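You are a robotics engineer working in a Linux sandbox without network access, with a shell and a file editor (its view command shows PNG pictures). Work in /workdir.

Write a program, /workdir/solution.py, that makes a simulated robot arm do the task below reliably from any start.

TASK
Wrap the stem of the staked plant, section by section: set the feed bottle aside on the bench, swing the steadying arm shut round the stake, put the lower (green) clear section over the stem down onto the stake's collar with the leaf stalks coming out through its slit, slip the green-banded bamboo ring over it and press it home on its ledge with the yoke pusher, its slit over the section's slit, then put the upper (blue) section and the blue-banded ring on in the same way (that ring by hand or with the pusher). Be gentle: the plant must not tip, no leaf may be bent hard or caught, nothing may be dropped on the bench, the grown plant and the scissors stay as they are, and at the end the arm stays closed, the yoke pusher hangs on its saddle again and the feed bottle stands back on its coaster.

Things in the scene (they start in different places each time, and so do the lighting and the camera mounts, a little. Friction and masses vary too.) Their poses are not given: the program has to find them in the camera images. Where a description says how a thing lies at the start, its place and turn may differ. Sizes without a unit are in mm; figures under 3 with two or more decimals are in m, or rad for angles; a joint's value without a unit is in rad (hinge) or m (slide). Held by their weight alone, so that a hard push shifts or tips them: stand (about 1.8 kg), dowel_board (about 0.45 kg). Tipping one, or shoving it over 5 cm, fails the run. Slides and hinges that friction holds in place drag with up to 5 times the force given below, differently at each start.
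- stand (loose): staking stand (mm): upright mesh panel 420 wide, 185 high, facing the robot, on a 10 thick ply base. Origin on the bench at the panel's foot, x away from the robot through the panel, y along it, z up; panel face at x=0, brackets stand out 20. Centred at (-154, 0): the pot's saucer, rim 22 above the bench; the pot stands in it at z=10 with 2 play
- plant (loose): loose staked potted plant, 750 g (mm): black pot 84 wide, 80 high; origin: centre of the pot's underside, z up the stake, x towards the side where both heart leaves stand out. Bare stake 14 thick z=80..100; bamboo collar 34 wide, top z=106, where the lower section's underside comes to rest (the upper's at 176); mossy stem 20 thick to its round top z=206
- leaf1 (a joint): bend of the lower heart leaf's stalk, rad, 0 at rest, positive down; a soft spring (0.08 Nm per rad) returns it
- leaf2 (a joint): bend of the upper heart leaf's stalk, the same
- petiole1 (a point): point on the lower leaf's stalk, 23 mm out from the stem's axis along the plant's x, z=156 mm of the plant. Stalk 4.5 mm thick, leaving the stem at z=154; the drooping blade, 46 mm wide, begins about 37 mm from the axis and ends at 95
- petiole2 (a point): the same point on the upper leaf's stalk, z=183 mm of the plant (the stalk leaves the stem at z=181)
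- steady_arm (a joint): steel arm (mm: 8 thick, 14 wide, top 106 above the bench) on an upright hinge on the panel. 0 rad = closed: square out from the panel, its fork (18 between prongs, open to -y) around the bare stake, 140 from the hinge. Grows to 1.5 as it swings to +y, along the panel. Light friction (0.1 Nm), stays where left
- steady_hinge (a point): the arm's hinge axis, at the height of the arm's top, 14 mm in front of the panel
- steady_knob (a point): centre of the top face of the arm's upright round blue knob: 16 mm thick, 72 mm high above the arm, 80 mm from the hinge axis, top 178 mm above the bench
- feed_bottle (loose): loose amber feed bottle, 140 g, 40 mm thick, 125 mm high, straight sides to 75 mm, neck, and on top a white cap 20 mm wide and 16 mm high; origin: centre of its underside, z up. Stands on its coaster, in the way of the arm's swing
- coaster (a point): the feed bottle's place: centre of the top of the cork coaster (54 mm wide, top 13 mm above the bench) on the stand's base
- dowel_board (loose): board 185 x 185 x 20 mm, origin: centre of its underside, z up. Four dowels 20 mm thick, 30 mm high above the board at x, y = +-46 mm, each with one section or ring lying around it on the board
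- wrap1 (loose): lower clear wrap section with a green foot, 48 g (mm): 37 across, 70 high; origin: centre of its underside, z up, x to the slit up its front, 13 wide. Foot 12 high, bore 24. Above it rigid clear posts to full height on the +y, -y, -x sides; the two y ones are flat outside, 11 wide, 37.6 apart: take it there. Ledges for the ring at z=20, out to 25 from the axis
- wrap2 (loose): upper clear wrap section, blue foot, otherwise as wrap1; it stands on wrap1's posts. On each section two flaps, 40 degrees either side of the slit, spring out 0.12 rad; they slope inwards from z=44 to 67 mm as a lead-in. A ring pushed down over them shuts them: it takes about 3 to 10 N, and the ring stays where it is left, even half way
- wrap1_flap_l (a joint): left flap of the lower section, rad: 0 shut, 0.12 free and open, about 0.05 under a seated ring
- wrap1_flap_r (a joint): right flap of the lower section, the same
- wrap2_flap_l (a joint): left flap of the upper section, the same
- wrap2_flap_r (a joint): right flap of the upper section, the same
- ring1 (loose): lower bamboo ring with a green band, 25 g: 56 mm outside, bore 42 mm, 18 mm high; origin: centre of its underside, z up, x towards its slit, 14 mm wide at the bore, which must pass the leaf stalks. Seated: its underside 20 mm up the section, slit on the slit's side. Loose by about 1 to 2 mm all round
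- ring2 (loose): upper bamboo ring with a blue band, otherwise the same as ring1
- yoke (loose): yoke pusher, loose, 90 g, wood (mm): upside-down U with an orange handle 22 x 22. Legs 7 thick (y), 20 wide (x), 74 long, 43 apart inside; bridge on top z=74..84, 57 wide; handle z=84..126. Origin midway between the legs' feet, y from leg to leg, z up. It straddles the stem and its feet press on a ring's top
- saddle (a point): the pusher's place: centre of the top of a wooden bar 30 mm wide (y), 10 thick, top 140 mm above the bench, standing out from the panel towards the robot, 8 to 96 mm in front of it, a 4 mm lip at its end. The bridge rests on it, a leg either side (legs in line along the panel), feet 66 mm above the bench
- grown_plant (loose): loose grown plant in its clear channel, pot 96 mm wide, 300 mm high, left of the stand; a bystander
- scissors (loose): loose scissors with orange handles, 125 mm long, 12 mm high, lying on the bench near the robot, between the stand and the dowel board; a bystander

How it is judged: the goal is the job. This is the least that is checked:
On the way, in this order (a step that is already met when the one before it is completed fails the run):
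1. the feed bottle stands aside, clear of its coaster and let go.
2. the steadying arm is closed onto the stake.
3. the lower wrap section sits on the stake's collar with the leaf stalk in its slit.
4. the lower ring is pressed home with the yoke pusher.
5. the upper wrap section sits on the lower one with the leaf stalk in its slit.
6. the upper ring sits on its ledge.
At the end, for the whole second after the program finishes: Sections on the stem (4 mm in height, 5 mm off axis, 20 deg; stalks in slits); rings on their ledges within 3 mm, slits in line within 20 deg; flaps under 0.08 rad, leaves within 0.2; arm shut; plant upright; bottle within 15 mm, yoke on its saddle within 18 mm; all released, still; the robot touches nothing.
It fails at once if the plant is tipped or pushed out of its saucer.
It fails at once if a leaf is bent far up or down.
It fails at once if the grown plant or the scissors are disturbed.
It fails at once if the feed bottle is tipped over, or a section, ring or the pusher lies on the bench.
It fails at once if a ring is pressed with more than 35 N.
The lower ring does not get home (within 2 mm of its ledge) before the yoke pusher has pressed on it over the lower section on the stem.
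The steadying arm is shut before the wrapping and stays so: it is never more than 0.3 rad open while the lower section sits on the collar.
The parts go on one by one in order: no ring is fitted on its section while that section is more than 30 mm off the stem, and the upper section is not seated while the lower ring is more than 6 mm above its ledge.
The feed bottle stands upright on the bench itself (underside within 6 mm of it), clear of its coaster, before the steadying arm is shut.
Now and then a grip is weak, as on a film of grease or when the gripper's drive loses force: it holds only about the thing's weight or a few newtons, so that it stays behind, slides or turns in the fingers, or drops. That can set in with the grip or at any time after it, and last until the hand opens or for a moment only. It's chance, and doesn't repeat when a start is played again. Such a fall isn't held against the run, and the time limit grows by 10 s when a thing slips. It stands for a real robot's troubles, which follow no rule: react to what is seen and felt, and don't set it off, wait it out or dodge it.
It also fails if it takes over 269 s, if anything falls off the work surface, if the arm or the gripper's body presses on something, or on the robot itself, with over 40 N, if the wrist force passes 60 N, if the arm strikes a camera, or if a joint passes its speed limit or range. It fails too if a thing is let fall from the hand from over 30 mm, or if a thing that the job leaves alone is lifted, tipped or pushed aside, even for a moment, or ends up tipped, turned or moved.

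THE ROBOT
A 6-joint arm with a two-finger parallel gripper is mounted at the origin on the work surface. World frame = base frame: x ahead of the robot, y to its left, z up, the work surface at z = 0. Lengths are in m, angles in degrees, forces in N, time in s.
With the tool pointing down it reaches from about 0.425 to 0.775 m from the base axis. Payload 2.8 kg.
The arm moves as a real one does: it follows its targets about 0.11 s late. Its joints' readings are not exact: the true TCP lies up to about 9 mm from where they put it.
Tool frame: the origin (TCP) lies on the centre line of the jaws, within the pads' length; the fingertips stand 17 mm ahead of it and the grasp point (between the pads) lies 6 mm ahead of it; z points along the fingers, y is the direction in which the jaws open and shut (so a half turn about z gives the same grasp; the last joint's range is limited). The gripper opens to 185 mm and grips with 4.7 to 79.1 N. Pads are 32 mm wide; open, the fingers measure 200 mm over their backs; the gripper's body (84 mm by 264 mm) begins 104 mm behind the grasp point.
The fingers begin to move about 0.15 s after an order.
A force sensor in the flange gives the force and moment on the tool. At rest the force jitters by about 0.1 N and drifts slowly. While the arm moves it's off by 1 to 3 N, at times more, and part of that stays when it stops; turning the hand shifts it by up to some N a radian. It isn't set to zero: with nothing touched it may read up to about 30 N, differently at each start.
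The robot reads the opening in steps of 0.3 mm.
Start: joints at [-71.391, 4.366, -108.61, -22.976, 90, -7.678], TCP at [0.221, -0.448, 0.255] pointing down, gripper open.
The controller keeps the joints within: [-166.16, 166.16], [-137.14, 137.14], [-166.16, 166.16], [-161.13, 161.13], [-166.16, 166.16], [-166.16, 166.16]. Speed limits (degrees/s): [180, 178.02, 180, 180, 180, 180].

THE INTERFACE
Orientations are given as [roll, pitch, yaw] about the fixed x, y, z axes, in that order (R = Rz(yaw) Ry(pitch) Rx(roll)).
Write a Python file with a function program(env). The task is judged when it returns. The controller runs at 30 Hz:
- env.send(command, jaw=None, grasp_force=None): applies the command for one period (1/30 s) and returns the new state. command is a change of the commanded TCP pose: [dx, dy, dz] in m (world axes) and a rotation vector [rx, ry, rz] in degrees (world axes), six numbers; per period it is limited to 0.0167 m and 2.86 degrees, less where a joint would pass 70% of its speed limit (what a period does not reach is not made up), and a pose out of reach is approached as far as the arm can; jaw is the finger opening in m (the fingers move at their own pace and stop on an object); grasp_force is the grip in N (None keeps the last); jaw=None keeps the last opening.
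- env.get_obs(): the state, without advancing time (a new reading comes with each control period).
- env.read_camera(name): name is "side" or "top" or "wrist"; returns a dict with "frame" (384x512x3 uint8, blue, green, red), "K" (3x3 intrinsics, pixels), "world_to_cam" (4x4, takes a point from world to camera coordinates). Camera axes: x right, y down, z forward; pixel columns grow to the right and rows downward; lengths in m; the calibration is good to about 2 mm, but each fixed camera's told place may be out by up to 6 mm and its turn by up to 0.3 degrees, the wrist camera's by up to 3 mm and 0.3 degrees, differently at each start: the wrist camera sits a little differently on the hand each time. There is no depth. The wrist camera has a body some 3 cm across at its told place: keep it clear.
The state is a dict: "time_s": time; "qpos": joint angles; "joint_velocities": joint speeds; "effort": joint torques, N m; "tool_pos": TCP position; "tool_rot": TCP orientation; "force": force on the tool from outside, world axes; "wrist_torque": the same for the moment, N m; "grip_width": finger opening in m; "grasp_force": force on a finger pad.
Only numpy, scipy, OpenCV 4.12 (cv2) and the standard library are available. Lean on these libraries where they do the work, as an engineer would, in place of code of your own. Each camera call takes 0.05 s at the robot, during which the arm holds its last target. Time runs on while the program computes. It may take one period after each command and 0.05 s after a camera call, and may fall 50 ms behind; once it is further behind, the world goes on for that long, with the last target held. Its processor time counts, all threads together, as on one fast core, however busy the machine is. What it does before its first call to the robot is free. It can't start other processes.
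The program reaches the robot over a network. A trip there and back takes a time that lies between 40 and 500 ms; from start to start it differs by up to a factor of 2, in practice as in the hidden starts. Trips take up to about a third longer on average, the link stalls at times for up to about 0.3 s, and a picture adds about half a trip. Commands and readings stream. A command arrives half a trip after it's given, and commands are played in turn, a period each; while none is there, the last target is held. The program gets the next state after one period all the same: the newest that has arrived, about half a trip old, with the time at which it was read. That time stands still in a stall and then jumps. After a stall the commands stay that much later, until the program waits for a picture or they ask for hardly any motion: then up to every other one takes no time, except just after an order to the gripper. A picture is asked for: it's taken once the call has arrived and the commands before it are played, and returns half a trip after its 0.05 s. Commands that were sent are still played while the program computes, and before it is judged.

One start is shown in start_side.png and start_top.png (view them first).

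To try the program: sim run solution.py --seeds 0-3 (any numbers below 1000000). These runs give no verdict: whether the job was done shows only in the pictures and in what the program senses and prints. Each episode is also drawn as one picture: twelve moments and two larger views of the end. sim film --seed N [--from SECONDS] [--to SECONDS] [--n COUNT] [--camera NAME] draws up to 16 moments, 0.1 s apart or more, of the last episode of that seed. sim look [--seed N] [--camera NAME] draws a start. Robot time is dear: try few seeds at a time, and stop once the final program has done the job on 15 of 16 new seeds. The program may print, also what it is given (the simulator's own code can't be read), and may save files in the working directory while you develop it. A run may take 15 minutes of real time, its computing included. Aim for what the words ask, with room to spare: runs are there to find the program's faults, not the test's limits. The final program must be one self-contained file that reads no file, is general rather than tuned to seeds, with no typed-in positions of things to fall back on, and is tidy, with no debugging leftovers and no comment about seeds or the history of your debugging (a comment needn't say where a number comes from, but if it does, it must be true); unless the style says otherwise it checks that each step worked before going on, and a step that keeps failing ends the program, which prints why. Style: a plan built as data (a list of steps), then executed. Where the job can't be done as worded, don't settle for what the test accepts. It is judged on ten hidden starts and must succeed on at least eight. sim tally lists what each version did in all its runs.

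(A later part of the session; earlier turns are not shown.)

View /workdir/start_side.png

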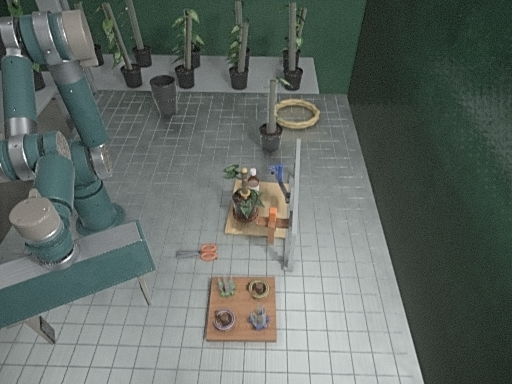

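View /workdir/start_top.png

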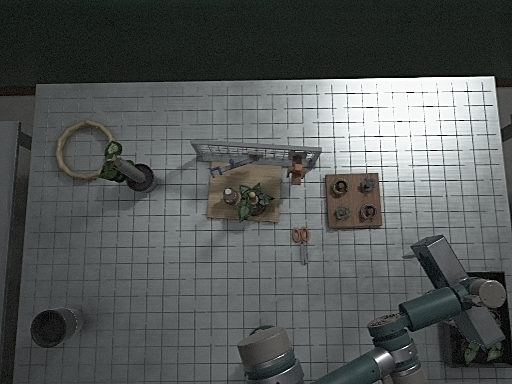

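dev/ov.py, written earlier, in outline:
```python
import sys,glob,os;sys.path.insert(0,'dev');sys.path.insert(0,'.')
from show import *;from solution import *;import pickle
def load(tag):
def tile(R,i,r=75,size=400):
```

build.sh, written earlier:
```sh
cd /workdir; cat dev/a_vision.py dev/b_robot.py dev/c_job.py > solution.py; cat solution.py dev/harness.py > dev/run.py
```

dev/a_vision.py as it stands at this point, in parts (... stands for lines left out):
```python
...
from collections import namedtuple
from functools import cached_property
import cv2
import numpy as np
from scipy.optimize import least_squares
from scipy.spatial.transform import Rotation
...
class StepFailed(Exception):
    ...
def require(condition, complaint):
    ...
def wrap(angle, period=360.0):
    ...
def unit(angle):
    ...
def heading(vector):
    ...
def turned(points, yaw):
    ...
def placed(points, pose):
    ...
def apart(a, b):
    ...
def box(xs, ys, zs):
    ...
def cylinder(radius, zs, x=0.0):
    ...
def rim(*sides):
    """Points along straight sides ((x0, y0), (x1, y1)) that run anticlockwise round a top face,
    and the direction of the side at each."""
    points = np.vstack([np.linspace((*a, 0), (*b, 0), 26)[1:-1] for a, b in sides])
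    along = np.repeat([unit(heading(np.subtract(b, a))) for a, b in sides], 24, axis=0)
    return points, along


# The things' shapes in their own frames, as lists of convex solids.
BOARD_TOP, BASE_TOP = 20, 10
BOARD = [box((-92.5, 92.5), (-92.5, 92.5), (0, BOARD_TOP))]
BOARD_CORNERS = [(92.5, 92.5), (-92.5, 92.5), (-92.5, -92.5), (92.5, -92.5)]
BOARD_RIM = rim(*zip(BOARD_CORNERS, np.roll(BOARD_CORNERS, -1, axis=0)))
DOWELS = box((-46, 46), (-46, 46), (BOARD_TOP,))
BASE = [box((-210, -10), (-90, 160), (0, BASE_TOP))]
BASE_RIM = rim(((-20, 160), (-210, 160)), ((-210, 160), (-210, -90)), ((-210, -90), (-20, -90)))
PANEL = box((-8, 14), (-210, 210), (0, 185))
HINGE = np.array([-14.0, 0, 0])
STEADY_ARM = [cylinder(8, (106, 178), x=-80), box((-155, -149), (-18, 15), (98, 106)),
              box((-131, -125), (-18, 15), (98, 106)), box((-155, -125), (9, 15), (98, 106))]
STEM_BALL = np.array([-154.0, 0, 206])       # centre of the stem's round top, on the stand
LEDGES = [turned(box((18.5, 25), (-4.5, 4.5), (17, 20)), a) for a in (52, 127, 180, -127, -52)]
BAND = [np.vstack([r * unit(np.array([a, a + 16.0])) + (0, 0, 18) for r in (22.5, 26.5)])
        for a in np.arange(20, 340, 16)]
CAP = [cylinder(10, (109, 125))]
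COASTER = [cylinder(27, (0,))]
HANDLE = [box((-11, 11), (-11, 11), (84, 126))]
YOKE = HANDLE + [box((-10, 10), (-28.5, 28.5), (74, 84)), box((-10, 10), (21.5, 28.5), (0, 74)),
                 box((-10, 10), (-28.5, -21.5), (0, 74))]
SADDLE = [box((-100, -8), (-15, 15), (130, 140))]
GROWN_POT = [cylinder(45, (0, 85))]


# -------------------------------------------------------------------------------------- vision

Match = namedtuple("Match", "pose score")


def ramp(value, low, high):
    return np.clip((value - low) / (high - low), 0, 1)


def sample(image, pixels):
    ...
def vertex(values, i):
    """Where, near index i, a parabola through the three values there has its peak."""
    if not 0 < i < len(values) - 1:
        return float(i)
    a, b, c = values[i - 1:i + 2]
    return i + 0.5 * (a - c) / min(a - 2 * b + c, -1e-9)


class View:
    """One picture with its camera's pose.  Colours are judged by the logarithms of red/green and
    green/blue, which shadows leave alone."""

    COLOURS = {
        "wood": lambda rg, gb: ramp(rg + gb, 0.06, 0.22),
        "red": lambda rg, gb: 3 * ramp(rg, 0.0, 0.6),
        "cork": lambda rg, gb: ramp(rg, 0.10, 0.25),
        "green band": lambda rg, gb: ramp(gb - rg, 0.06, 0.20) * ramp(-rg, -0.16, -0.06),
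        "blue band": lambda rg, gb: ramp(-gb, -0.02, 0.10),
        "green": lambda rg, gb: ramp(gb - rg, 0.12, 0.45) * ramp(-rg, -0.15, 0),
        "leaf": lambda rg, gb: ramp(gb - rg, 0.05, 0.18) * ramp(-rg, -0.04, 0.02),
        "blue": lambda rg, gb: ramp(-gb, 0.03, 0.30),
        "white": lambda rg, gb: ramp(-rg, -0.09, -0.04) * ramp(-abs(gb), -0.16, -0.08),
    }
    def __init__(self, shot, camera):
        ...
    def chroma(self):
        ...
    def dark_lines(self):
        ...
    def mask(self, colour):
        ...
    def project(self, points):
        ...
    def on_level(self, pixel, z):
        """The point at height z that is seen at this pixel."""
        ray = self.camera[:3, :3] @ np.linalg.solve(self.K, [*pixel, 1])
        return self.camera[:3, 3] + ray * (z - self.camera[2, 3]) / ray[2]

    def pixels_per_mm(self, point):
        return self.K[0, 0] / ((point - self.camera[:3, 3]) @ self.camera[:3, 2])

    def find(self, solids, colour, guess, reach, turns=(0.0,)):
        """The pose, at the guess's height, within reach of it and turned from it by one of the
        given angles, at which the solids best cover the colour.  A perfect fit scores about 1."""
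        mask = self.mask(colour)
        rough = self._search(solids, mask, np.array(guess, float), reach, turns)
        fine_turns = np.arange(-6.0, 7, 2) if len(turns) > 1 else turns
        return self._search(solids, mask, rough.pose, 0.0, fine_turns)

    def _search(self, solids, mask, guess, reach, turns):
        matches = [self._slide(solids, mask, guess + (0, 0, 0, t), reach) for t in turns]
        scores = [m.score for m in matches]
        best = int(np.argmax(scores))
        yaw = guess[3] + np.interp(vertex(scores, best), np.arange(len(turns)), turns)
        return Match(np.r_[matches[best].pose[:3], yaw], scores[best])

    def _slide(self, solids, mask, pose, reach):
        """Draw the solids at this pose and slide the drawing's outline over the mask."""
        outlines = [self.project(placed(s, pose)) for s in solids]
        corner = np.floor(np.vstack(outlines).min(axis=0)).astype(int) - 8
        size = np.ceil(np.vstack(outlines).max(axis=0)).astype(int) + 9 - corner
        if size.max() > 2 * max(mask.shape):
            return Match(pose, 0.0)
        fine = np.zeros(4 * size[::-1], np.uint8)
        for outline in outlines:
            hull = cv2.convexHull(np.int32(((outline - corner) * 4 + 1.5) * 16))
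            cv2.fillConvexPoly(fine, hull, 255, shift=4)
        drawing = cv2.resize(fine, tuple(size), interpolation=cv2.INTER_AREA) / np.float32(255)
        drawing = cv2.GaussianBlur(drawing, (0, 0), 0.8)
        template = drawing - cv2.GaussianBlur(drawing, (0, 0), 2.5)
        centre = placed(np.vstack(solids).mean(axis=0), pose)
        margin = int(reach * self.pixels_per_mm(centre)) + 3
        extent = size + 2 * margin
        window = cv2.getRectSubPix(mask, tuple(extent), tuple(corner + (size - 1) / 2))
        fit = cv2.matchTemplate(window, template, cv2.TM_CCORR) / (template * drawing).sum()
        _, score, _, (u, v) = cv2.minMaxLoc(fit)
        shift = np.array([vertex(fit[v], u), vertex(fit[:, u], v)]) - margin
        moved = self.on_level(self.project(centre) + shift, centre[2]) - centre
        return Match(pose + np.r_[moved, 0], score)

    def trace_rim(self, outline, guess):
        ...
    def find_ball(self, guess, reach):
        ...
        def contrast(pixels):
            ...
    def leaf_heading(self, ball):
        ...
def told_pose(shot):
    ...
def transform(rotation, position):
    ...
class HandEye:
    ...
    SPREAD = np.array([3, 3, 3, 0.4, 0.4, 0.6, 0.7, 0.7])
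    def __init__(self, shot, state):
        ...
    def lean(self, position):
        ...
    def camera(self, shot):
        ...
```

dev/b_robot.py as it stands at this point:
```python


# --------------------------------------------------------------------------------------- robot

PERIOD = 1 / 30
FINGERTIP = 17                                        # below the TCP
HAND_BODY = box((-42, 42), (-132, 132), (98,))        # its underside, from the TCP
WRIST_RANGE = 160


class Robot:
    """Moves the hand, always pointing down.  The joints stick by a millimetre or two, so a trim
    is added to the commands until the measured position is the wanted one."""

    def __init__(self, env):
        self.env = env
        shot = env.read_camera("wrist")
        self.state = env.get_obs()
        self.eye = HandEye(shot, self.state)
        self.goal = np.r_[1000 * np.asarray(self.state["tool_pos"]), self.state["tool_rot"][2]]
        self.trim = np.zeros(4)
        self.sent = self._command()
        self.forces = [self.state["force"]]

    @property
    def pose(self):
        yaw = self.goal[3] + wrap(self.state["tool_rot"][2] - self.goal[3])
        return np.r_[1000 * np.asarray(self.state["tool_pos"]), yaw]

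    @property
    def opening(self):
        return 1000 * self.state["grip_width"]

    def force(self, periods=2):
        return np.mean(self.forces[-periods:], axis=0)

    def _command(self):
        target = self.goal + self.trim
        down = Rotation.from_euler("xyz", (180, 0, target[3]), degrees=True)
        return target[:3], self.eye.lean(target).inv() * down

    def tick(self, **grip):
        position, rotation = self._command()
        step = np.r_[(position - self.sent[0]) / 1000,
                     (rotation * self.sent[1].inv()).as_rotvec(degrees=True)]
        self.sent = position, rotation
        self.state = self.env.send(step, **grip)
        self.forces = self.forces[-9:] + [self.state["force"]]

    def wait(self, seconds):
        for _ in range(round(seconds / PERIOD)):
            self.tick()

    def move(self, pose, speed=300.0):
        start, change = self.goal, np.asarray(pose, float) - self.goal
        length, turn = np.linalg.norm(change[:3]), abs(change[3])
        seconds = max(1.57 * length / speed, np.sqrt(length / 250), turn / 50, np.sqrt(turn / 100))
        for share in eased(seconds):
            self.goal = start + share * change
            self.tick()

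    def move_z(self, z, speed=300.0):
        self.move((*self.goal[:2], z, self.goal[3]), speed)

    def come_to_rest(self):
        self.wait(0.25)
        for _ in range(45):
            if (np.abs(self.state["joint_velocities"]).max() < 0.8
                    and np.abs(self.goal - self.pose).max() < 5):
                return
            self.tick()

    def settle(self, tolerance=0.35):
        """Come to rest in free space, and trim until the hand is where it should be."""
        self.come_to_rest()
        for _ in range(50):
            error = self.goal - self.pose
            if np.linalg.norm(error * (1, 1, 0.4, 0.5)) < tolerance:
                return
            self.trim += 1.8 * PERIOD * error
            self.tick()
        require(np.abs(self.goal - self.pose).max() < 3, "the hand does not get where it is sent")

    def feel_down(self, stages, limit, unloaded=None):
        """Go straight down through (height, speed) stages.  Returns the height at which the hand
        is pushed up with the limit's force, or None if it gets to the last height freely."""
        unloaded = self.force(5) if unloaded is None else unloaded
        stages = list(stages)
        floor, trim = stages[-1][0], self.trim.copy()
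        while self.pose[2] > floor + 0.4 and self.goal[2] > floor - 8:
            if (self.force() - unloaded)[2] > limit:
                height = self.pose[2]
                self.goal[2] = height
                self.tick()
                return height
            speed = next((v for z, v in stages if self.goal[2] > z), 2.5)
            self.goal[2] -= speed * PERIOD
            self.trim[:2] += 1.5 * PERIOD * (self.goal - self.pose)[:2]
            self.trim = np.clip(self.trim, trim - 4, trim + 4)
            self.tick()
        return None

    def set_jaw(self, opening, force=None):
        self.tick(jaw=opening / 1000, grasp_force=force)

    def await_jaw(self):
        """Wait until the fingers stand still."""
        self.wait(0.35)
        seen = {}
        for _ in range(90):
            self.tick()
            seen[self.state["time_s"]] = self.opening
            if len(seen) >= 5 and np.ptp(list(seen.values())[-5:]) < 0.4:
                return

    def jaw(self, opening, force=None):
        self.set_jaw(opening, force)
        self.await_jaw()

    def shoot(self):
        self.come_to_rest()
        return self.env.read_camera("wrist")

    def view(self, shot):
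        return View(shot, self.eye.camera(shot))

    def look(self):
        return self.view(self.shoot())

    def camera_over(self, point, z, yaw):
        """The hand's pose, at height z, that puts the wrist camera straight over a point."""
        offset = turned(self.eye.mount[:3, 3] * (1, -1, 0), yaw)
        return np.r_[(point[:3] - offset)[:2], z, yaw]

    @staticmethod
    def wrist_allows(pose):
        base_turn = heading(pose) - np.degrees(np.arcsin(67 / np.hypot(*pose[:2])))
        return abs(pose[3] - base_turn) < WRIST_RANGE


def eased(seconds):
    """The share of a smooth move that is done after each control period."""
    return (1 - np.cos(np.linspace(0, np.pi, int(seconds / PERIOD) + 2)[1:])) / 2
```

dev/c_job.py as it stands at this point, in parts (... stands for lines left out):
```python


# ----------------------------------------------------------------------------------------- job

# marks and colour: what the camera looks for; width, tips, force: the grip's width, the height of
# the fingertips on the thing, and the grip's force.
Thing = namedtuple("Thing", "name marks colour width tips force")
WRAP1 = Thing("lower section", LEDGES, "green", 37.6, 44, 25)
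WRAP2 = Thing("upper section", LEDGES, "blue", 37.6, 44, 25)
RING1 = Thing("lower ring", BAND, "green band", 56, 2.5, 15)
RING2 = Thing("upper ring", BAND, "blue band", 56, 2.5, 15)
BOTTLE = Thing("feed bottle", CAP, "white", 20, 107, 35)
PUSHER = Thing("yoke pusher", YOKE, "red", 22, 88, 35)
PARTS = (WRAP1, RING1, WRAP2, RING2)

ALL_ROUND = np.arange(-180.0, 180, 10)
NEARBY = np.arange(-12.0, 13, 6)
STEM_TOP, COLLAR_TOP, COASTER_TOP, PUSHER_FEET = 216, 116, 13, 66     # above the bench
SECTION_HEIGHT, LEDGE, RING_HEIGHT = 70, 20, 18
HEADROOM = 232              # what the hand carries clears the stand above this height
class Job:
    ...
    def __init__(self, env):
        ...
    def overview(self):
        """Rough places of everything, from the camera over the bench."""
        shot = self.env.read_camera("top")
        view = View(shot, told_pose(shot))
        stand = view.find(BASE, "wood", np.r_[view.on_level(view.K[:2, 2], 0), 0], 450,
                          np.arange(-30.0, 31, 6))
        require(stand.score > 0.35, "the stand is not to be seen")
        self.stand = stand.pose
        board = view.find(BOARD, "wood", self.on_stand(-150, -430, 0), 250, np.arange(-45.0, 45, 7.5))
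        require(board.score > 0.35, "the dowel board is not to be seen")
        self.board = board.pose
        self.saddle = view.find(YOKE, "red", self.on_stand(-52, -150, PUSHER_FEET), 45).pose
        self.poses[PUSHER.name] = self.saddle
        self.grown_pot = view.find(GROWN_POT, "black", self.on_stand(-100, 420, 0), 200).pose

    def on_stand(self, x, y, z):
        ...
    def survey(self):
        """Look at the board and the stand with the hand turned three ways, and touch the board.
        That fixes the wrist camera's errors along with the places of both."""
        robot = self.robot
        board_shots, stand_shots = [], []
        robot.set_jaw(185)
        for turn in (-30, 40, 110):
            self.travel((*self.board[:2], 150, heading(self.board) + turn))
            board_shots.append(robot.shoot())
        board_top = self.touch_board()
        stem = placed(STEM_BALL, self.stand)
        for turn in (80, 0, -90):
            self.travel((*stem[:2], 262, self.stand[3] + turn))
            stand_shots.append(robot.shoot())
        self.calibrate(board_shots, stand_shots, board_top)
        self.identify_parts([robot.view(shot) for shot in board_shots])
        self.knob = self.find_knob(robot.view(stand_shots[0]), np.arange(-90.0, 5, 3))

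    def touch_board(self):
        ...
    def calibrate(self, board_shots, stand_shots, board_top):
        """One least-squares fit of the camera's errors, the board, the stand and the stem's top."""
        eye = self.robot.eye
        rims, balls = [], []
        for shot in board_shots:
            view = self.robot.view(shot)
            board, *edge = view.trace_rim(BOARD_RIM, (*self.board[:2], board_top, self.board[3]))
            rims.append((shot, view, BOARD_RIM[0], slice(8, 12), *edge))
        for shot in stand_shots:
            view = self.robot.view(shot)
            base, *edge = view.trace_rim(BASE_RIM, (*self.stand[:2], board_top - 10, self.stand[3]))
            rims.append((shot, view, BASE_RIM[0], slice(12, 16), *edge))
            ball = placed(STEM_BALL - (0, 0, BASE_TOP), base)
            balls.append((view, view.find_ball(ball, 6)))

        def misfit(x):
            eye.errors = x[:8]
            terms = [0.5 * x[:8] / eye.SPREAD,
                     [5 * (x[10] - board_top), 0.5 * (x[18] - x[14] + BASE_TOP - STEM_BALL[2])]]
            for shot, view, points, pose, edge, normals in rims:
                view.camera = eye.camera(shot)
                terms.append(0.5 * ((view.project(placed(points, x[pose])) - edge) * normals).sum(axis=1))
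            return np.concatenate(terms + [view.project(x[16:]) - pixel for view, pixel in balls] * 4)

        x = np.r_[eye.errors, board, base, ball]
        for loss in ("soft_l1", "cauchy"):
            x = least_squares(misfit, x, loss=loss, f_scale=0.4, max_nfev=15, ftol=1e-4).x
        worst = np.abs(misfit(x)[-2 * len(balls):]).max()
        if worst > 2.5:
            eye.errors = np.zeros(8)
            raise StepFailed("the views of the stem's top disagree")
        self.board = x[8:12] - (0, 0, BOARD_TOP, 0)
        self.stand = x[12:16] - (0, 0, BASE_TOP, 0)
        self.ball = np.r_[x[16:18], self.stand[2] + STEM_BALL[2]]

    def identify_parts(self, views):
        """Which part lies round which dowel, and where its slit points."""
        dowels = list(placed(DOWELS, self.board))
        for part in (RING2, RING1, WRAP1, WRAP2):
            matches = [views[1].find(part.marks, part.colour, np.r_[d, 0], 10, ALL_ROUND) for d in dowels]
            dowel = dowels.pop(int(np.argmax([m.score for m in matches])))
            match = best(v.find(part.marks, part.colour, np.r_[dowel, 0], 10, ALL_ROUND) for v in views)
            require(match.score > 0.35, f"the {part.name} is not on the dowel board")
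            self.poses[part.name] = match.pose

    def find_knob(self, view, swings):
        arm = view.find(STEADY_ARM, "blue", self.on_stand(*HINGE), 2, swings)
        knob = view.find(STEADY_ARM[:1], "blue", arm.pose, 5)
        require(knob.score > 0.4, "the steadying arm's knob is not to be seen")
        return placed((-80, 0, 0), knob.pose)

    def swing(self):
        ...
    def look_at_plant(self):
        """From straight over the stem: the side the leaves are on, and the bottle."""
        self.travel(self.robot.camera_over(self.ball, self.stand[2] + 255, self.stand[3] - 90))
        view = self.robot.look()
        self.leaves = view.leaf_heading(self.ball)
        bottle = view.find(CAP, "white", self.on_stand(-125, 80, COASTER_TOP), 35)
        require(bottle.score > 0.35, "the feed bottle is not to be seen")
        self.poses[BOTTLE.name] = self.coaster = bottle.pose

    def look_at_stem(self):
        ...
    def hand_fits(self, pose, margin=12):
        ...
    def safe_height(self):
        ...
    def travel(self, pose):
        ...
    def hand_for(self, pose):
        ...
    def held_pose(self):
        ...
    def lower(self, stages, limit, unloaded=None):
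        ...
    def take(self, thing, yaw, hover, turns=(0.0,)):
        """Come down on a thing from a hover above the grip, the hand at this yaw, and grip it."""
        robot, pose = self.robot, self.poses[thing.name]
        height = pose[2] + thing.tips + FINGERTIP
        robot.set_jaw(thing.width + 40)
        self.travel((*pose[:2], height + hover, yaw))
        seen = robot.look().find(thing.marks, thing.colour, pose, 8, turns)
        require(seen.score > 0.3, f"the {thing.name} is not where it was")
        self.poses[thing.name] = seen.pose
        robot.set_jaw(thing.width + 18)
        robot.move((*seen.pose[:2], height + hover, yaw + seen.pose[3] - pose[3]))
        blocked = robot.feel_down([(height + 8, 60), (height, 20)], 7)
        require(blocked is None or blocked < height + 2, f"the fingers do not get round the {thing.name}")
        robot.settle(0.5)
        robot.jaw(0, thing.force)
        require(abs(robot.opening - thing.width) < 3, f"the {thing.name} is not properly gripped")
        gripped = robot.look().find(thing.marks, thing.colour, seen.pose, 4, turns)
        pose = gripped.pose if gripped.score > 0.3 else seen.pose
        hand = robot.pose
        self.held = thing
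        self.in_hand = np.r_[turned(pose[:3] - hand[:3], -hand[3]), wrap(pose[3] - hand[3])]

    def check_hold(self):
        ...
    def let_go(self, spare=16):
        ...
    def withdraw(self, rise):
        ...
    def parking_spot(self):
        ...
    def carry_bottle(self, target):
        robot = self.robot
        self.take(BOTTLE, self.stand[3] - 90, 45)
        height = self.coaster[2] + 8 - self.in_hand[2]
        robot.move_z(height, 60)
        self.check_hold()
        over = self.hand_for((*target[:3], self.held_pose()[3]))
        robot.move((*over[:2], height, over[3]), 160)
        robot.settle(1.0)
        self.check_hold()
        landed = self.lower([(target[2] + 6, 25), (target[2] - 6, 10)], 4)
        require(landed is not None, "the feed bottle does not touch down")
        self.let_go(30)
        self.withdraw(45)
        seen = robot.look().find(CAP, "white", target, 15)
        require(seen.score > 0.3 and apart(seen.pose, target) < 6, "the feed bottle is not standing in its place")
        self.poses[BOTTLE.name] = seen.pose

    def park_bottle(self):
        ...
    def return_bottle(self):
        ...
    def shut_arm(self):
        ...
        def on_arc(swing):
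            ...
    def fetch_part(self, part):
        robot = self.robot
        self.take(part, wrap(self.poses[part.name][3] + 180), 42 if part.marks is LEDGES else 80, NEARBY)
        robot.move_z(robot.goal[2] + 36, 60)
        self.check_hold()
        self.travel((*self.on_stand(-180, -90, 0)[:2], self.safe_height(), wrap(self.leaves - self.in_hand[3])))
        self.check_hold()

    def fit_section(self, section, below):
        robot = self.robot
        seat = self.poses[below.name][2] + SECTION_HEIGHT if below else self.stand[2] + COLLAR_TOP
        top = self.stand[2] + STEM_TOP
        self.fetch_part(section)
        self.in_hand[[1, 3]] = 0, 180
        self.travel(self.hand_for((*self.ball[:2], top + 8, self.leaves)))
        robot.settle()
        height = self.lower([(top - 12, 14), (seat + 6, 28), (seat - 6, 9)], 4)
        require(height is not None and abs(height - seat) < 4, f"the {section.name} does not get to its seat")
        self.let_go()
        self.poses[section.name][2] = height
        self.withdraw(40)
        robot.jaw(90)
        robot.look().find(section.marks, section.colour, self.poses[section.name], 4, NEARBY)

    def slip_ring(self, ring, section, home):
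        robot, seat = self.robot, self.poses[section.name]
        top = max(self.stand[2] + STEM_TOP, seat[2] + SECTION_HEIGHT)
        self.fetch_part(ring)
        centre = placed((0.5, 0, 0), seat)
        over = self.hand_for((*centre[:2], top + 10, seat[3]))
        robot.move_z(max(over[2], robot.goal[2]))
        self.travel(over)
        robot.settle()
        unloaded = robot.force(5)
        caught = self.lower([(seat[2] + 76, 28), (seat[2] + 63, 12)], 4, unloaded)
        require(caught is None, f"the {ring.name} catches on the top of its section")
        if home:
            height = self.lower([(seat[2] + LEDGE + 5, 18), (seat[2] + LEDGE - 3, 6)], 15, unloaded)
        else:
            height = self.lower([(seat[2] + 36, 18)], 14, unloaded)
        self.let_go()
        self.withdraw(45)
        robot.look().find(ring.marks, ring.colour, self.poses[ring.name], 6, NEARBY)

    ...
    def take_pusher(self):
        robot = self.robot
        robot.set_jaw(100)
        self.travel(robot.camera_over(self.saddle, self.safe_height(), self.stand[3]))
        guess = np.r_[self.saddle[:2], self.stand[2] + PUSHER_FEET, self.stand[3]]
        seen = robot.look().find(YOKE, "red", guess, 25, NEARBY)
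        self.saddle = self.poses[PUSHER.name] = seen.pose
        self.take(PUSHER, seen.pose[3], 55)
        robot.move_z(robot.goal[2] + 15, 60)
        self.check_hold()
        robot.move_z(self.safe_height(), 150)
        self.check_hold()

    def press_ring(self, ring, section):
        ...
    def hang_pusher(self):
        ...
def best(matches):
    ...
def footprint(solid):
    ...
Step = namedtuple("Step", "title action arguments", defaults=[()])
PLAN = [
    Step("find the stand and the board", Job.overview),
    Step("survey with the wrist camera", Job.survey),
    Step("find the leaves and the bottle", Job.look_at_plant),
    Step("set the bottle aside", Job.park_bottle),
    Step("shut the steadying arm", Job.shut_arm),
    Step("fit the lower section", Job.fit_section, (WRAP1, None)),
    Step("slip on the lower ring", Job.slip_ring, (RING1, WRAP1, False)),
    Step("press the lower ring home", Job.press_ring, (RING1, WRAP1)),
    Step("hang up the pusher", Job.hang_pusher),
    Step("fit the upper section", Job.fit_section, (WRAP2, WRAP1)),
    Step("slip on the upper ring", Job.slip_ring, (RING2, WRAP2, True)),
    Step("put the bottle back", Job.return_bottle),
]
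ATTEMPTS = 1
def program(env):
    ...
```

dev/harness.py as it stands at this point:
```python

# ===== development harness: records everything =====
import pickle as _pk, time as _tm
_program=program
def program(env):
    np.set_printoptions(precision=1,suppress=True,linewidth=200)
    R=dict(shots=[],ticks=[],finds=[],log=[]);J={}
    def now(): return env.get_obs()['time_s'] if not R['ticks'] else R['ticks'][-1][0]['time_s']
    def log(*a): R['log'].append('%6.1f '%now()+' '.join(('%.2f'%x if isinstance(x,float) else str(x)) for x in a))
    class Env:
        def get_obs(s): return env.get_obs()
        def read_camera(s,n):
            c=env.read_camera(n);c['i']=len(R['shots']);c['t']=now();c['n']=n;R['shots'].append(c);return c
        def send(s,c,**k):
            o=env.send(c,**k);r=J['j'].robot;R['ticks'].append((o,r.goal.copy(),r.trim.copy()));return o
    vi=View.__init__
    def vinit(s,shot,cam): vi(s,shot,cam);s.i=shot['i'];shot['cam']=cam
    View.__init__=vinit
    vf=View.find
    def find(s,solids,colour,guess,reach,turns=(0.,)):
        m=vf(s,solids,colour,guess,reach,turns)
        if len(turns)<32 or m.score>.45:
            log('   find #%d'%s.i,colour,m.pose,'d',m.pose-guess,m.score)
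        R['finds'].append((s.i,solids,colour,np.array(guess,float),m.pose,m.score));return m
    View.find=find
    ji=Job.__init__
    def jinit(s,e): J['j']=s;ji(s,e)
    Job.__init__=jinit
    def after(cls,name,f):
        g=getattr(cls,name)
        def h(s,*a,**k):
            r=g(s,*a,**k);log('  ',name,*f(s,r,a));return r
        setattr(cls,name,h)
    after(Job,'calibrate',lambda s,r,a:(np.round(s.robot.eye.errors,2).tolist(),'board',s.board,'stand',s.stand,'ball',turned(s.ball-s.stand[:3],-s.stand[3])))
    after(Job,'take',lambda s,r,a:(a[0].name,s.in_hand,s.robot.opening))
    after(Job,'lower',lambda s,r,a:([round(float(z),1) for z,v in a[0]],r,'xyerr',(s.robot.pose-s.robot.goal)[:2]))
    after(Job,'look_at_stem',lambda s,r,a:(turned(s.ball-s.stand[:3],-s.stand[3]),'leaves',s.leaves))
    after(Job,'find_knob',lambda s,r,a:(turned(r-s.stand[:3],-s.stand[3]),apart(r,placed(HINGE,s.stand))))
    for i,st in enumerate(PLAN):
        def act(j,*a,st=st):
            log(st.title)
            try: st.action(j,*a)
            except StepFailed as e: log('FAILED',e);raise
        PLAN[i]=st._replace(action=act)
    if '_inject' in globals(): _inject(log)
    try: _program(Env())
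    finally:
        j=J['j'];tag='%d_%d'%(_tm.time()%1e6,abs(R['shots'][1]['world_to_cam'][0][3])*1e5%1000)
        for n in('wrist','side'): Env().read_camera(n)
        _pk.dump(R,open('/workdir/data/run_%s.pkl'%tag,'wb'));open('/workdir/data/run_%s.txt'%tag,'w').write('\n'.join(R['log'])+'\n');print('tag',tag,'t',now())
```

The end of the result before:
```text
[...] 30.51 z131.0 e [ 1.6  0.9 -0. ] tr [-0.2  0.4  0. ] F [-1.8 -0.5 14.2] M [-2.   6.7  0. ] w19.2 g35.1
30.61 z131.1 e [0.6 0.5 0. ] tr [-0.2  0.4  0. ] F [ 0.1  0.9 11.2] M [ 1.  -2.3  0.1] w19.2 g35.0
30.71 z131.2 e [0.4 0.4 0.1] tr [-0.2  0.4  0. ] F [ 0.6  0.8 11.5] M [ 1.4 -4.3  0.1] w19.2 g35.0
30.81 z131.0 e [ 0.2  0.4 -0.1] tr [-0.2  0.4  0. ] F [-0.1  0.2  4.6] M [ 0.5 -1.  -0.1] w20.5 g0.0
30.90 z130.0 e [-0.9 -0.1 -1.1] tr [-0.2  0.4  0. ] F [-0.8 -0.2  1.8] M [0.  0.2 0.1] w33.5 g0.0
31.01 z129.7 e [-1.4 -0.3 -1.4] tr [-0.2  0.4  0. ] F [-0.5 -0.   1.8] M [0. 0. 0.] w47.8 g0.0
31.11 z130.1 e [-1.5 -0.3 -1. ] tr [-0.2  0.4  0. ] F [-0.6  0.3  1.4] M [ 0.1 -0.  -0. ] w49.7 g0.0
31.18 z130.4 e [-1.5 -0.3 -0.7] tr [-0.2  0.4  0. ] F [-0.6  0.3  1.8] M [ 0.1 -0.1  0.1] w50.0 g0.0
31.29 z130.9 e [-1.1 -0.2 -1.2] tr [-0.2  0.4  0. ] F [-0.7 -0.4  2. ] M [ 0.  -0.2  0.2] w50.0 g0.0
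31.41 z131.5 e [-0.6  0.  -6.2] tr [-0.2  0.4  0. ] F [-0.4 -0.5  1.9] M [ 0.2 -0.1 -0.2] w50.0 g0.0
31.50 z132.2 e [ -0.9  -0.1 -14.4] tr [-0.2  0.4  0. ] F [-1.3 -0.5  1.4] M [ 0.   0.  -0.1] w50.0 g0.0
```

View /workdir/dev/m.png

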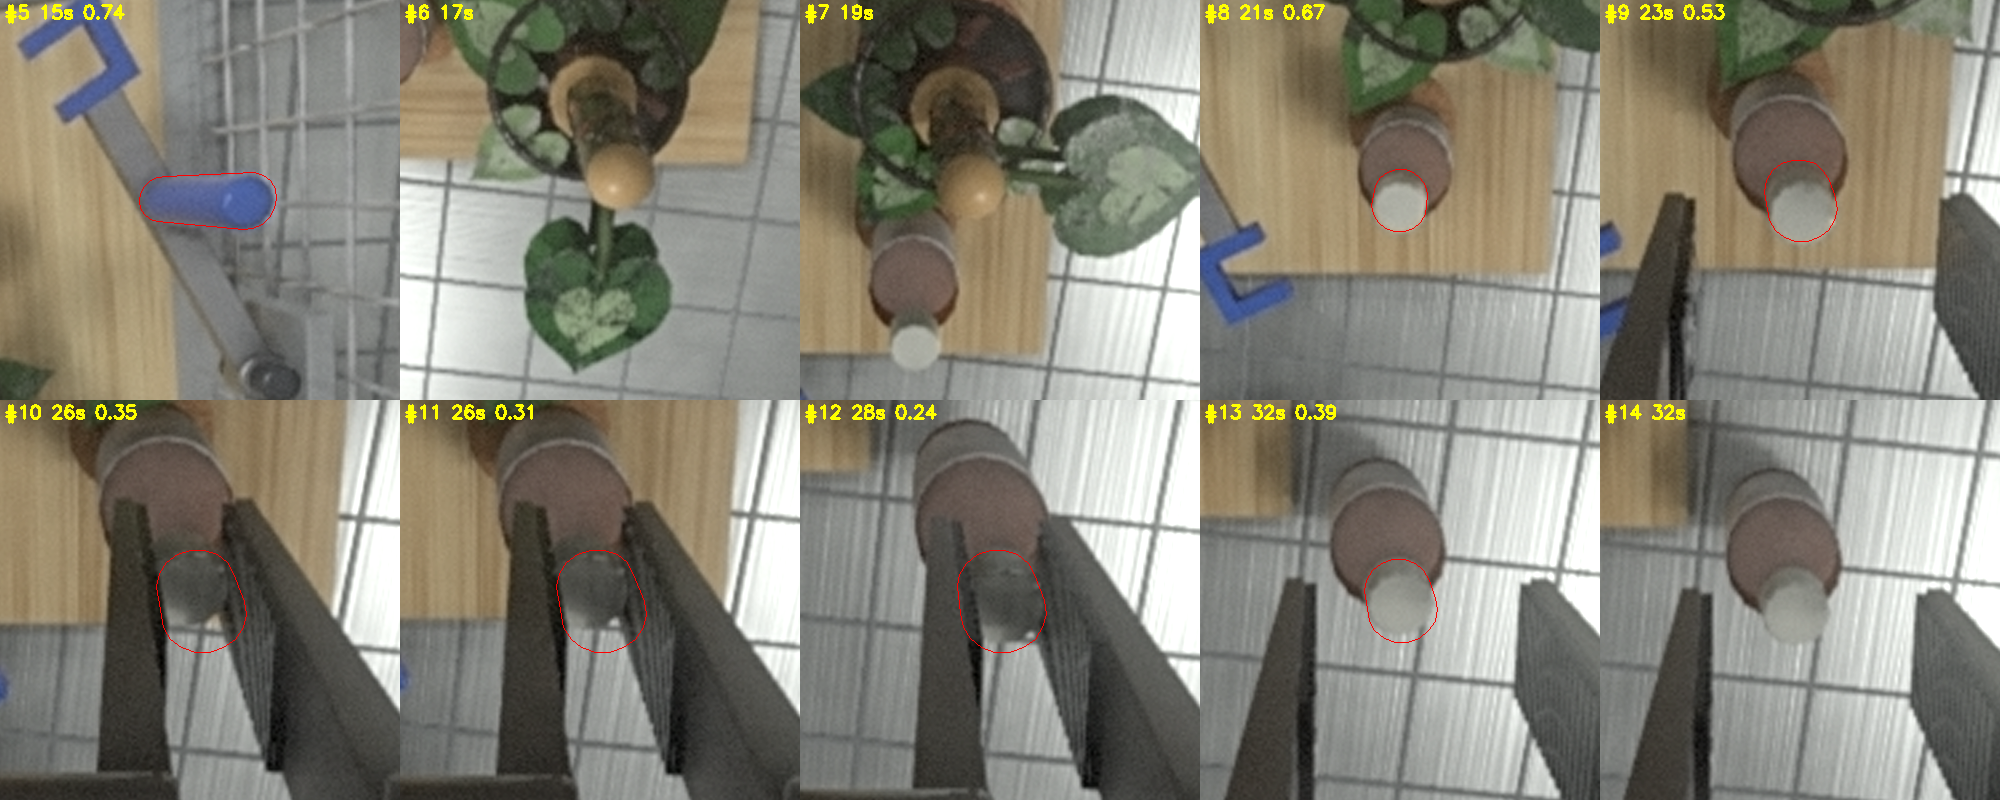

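```bash
cd /workdir; cat > dev/t6.py <<'E'
import sys;sys.path.insert(0,'dev')
from ov import *
np.set_printoptions(precision=2)
for f in('40299','41591'):
    D=pickle.load(open(f'data/survey_{f}.pkl','rb'));S=D['shots'];v=View(D['top'],told_pose(D['top']))
    st=v.find(BASE,'wood',(600,0,0,0),450,np.arange(-30.,31,6)).pose;b=v.find(BOARD,'wood',(450,-350,0,0),200,np.arange(-45.,45,7.5)).pose
    eye=HandEye(S[0],S[0]['obs']);rims=[];balls=[]
    for c in S[1:5]:
        v=View(c,eye.camera(c));B,*e=v.trace_rim(BOARD_RIM,b+(0,0,23,0));rims.append((c,v,BOARD_RIM[0],slice(8,12),*e))
    for i in(5,6,7,8,9,11,12):
        c=S[i];v=View(c,eye.camera(c));P,*e=v.trace_rim(BASE_RIM,st+(0,0,15,0));rims.append((c,v,BASE_RIM[0],slice(12,16),*e));g=placed(STEM_BALL-(0,0,10),P);balls.append((v,v.find_ball(g,6)))
    for sp in([1e-4]*4,[1e-4,5,5,1e-4],[2,5,5,5]):
        def pj(v,P,x):
            u=(v.project(P)-v.K[:2,2])/335.;return u*(1+x[19]/100+x[22]/100*(u**2).sum(-1,keepdims=True))*335+v.K[:2,2]+x[20:22]
        def mis(x):
            eye.errors=x[:8];t=[.5*x[:8]/eye.SPREAD,.5*x[19:]/sp]
            for c,v,p,s,e,n in rims:
                v.camera=eye.camera(c);t.append(.5*((pj(v,placed(p,x[s]),x)-e)*n).sum(1))
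            return np.concatenate(t+[2*(pj(v,x[16:19],x)-u) for v,u in balls])
        r=least_squares(mis,np.r_[np.zeros(8),B,P,g,np.zeros(4)],loss='soft_l1',f_scale=.3);r=least_squares(mis,r.x,loss='cauchy',f_scale=.4);x=r.x
        print(x[:8],'z',x[10]-20,x[14]-10,'ball',turned(x[16:19]-x[12:15],-x[15]),x[19:],round(r.cost,1),abs(r.fun[-14:]).max()/2)
R=load('last')
for i,p in((9,(488.4,167.7,21.1,0)),(8,(487.5,167.7,21.1,0)),(13,(372.7,226.2,8.1,0))):
    c=R['shots'][i];v=View(c,c['cam']);View.COLOURS['amber']=lambda rg,gb:ramp(rg,.04,.10)*ramp(rg-gb,-.04,.03)
    for z in(80,85,90,95):
      for r in(18,20):
        m=v.find([cylinder(r,(z,))],'amber',p,8);print(i,z,r,m.pose-p,round(m.score,2))
grid([View(R['shots'][i],R['shots'][i]['cam']).mask('amber')*255 for i in(8,9,10,13)],2)
E
python3 dev/t6.py
```

View /workdir/dev/m.png

```text
[ 1.93 -4.03 -0.1  -0.1   0.47 -0.82 -0.12  0.41] z 4.579280436759163 6.978430411353884 ball [-152.55    0.22  194.2 ] [-0. -0. -0.  0.] 14.0 2.9899588014544918
[ 2.06 -4.26 -0.08 -0.04  0.04 -0.79 -0.13  0.38] z 4.2931113979663 6.987841306809408 ball [-152.68    0.24  194.04] [-0.   -2.85 -0.47  0.  ] 13.3 2.9412725305339222
[ 1.68 -4.11 -0.08  0.1   0.16 -0.8  -0.14  0.33] z 4.811442238935566 7.515643948971682 ball [-152.85    0.35  194.41] [-0.31 -2.01 -1.1   1.47] 13.2 2.7949145654978906
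[ 1.26 -0.42 -0.06 -0.05  0.27 -0.74 -0.08  0.46] z 4.262250046014376 7.015747629768995 ball [-153.18   -0.63  195.84] [-0. -0. -0.  0.] 14.8 1.1328152612709346
[ 1.47 -0.61 -0.05  0.1  -0.   -0.74 -0.07  0.45] z 4.133346833087707 7.225544165397537 ball [-153.23   -0.66  195.53] [-0.   -1.83 -1.15  0.  ] 14.4 1.1331343435618066
[ 0.93 -0.38 -0.07  0.43  0.18 -0.69 -0.15  0.37] z 2.6902081702865956 5.221890396222317 ball [-153.48   -0.27  197.47] [ 0.04 -0.51 -2.31  3.42] 13.7 0.7755159876535345
9 80 18 [ 1.97 -5.07  0.    0.  ] 0.59
9 80 20 [ 1.42 -4.21  0.    0.  ] 0.62
9 85 18 [ 2.31 -6.04  0.    0.  ] 0.63
9 85 20 [ 1.78 -5.59  0.    0.  ] 0.56
9 90 18 [ 2.67 -7.14  0.    0.  ] 0.67
9 90 20 [ 1.54 -7.06  0.    0.  ] 0.49
9 95 18 [ 3.1  -8.37  0.    0.  ] 0.69
9 95 20 [ 1.19 -8.35  0.    0.  ] 0.45
8 80 18 [-0.98 -4.71 -0.    0.  ] 0.58
8 80 20 [-0.6  -4.57 -0.    0.  ] 0.62
8 85 18 [-1.   -5.74 -0.    0.  ] 0.61
8 85 20 [-0.55 -5.72 -0.    0.  ] 0.59
8 90 18 [-1.05 -6.86 -0.    0.  ] 0.64
8 90 20 [-0.41 -6.78 -0.    0.  ] 0.56
8 95 18 [-1.08 -8.02 -0.    0.  ] 0.66
8 95 20 [-0.14 -7.57 -0.    0.  ] 0.52
13 80 18 [ 3.19 -7.07 -0.    0.  ] 0.6
13 80 20 [ 2.24 -5.01 -0.    0.  ] 0.68
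13 85 18 [ 3.46 -8.04 -0.    0.  ] 0.63
13 85 20 [ 2.75 -6.38 -0.    0.  ] 0.63
13 90 18 [ 3.7 -8.9 -0.   0. ] 0.66
13 90 20 [ 3.47 -7.62 -0.    0.  ] 0.57
13 95 18 [ 3.98 -9.86 -0.    0.  ] 0.69
13 95 20 [ 4.73 -8.45 -0.    0.  ] 0.51
```

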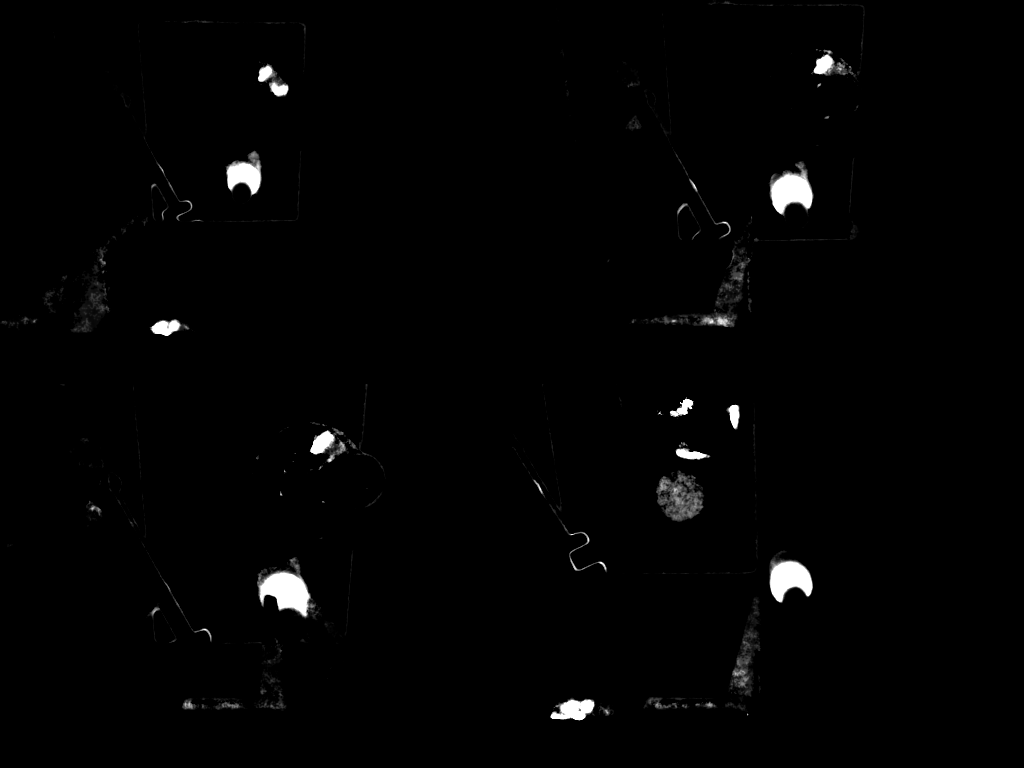

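```bash
cd /workdir; cat > dev/ed.py <<'E'
def edit(f,*pairs):
    s=open(f).read()
    for a,b in zip(pairs[::2],pairs[1::2]):
        assert a in s,(f,a)
        s=s.replace(a,b)
    open(f,'w').write(s)
E
python3 - <<'E'
import sys;sys.path.insert(0,'dev')
from ed import edit
edit('dev/a_vision.py',
'''CAP = [cylinder(10, (109, 125))]
COASTER = [cylinder(27, (0,))]
''','''CAP = [cylinder(10, (109, 125))]
SHOULDER = [cylinder(20, (62, 75))]
COASTER = [cylinder(27, (0,))]
''',
'''Match = namedtuple("Match", "pose score")
''','''Mark = namedtuple("Mark", "solids colour hidden_by", defaults=[()])    # what a thing is known by
Match = namedtuple("Match", "pose score")
''',
'''        "white": lambda rg, gb: ramp(-rg, -0.09, -0.04) * ramp(-abs(gb), -0.16, -0.08),
''','''        "amber": lambda rg, gb: ramp(rg, 0.04, 0.10) * ramp(rg - gb, -0.04, 0.03),
''',
'def find(self, solids, colour,','def find(self, mark,','the solids best cover the colour','the mark best covers its colour','self.mask(colour)\n        rough','self.mask(mark.colour)\n        rough',
'(solids, mask,','(mark, mask,','(self, solids, mask,','(self, mark, mask,','Draw the solids','Draw the mark',
'[self.project(placed(s, pose)) for s in solids]','[self.project(placed(s, pose)) for s in (*mark.solids, *mark.hidden_by)]',
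'for outline in outlines:','for i, outline in enumerate(outlines):','hull, 255, shift','hull, 255 * (i < len(mark.solids)), shift','np.vstack(solids)','np.vstack(mark.solids)')
edit('dev/b_robot.py','self.goal[2] = height\n','self.goal[2] = height + 1.5\n')
edit('dev/c_job.py',
'name marks colour width','name mark width','# marks and colour:','# mark:',
'LEDGES, "green",','Mark(LEDGES, "green"),','LEDGES, "blue",','Mark(LEDGES, "blue"),','BAND, "green band",','Mark(BAND, "green band"),','BAND, "blue band",','Mark(BAND, "blue band"),',
'bottle", CAP, "white",','bottle", Mark(SHOULDER, "amber", CAP),','pusher", YOKE, "red",','pusher", Mark(YOKE, "red"),',
'find(CAP, "white",','find(BOTTLE.mark,','find(YOKE, "red",','find(PUSHER.mark,','(BASE, "wood",','(Mark(BASE, "wood"),','(BOARD, "wood",','(Mark(BOARD, "wood"),','(GROWN_POT, "black",','(Mark(GROWN_POT, "black"),',
'(STEADY_ARM, "blue",','(Mark(STEADY_ARM, "blue"),','(STEADY_ARM[:1], "blue",','(Mark(STEADY_ARM[:1], "blue"),',
'part.marks, part.colour','part.mark','thing.marks, thing.colour','thing.mark','section.marks, section.colour','section.mark','ring.marks, ring.colour','ring.mark','part.marks is','part.mark.solids is',
'''        self.calibrate(board_shots, stand_shots, board_top)
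''','''        self.travel(robot.camera_over(stem, 262, robot.goal[3]))
        stand_shots.append(robot.shoot())
        self.calibrate(board_shots, stand_shots, board_top)
''',
'''            balls.append((view, view.find_ball(ball, 6)))
''','''            if apart(view.camera[:3, 3], ball) > 50:     # from above, it merges with the collar
                balls.append((view, view.find_ball(ball, 6)))
''',
'''        gripped = robot.look().find(thing.mark, seen.pose, 4, turns)
''','''        gripped = seen if thing is BOTTLE else robot.look().find(thing.mark, seen.pose, 4, turns)
''','(seat - 6, 9)','(seat - 6, 7)')
edit('dev/harness.py','def find(s,solids,colour,guess,reach,turns=(0.,)):\n        m=vf(s,solids,colour,','def find(s,mk,guess,reach,turns=(0.,)):\n        solids,colour=mk[:2];m=vf(s,mk,','len(turns)<32 or m.score>.45','len(turns)<32 or s.i>4',
"    after(Job,'take'","    after(Job,'identify_parts',lambda s,r,a:[s.poses[p.name] for p in PARTS])\n    after(Job,'take'")
E
sh dev/build.sh; time sim run dev/run.py --seeds 1; cat $(ls -t data/*.txt|head -1)
```

```text
seed 1: ran (113.92 s, 0.78 s of it while the program computed)
  peaks (forces smoothed over 0.04 s; joint_speed as a share of its limit): {'wrist_N': 20.69, 'joint_speed': 0.46}
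  printed:
    press the lower ring home, attempt 1: the hand does not get where it is sent
    Stopped: could not press the lower ring home.
    tag 219846_4 t 112.175
seed 1 drawn, picture: /workdir/pics/film_6_1.png
1 run
   0.1 find the stand and the board
   0.3    find #1 wood [627.9 101.2   0.    6.3] d [ 82.8 103.6   0.    6.3] 0.81
   0.3    find #1 wood [ 415.5 -315.9    0.     9.3] d [-110.5   26.8    0.     3. ] 1.03
   0.3    find #1 red [584.6 -34.6  66.    6.3] d [-8. 19.  0.  0.] 0.76
   0.3    find #1 black [568.2 425.    0.    6.3] d [ 85.8 -82.7   0.    0. ] 0.60
   0.3 survey with the wrist camera
  20.2    calibrate [1.36, 0.32, -1.41, -0.06, 0.16, -0.74, -0.06, 1.02] board [ 421.3 -324.8    5.4    9.4] stand [633.2  96.4   8.    6.2] ball [-151.    -0.4  206. ]
  20.2    identify_parts [ 384.5 -378.7   25.4 -114. ] [ 369.2 -286.9   25.4  164.7] [ 474.2 -362.5   25.4  145.3] [ 459.6 -271.4   25.4 -122.9]
  20.2    find #5 blue [621.8  95.6   8.  -59. ] d [  2.5   0.6   0.  -65.2] 0.74
  20.2    find #5 blue [621.   95.3   8.  -59. ] d [-0.8 -0.3  0.   0. ] 0.75
  20.2    find_knob [-45.8  72.8   0. ] 79.42
  20.2 find the leaves and the bottle
  21.8    find #9 amber [487.3 167.7  21.    6.2] d [-12.9   5.2   0.    0. ] 0.71
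  21.8 set the bottle aside
  23.3    find #10 amber [488.4 168.2  21.    6.2] d [1.1 0.5 0.  0. ] 0.62
  27.0    take feed bottle [  -0.8   -0.2 -123.1   90. ] 19.17
  27.6    find #11 amber [488.6 168.7  27.9   6.2] d [0.7 0.6 0.  0. ] 0.52
  29.8    find #12 amber [366.5 228.6  29.    6.1] d [0.7 1.  0.  0. ] 0.62
  31.5    lower [14.0, 2.0] 7.10 xyerr [0.5 0.3]
  33.4    find #13 amber [365.4 229.4   8.    6.2] d [0.  1.1 0.  0. ] 0.87
  33.4 shut the steadying arm
  47.0    look_at_stem [-155.1   -3.3  206. ] leaves 182.17
  47.0    find #14 blue [618.6  89.4   8.    3.3] d [-0.6 -5.5  0.  -2.8] 0.40
  47.0    find #14 blue [618.1  91.    8.    3.3] d [-0.6  1.6  0.   0. ] 0.66
  47.0    find_knob [-95.5   0.2   0. ] 81.50
  47.0 fit the lower section
  52.2    find #15 green [ 385.  -379.4   25.4 -116.6] d [ 0.6 -0.7  0.  -2.6] 0.65
  59.6    find #16 green [ 385.3 -379.8   25.4 -116.4] d [ 0.2 -0.4  0.   0.2] 0.56
  59.6    take lower section [  -0.6   -0.2  -55.  -179.9] 37.38
  61.0    find #17 green [ 384.7 -379.9   61.3 -116.5] d [-0.2  0.2  0.   0. ] 0.58
  64.6    find #18 green [ 462.4  -13.   239.8 -177.9] d [0.4 0.4 0.  0. ] 0.66
  72.2    lower [212.0, 130.0, 118.0] 121.13 xyerr [0.6 0.3]
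  74.7    find #19 green [479.9  77.5 121.1 182. ] d [-0.5  0.5  0.  -0.2] 0.53
  74.7 slip on the lower ring
  78.5    find #20 green band [ 370.1 -287.2   25.4  165.5] d [ 0.9 -0.3  0.   0.8] 0.98
  81.8    find #21 green band [ 371.1 -287.5   25.4  164.6] d [ 1.  -0.3  0.  -0.9] 1.04
  81.8    take lower ring [  0.8  -0.3 -18.1 179.1] 55.90
  83.4    find #22 green band [ 371.2 -287.4   61.5  164.6] d [-0.   0.1 -0.   0. ] 1.03
  86.4    find #23 green band [464.2 -12.3 239.3 182.2] d [ 0.3 -0.2  0.   0. ] 1.02
  91.6    lower [197.1, 184.1] None xyerr [-0.2  0.6]
  93.4    lower [157.1] None xyerr [-0.4 -0.7]
  95.3    find #24 green band [479.   76.3 156.9 182.3] d [-0.6  0.   0.   0.2] 0.89
  95.3 press the lower ring home
  97.0    find #25 red [587.  -43.9  74.    6.5] d [ 2.4 -9.3  0.   0.3] 0.80
  98.6    find #26 red [585.6 -43.8  74.    6.5] d [-1.4  0.1  0.   0. ] 0.74
 101.4    find #27 red [587.5 -44.1  74.    6.5] d [ 1.9 -0.3  0.   0. ] 0.54
 101.4    take yoke pusher [   1.9   -0.1 -104.7    0. ] 21.77
 102.4    find #28 red [589.5 -43.7  88.4   6.5] d [2.3 0.4 0.  0. ] 0.52
 104.4    find #29 red [585.8 -44.2 240.8   6.5] d [-1.6 -0.2  0.   0. ] 0.46
 112.2 FAILED the hand does not get where it is sent

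real	7m12.794s
user	0m0.092s
sys	0m0.029s
```

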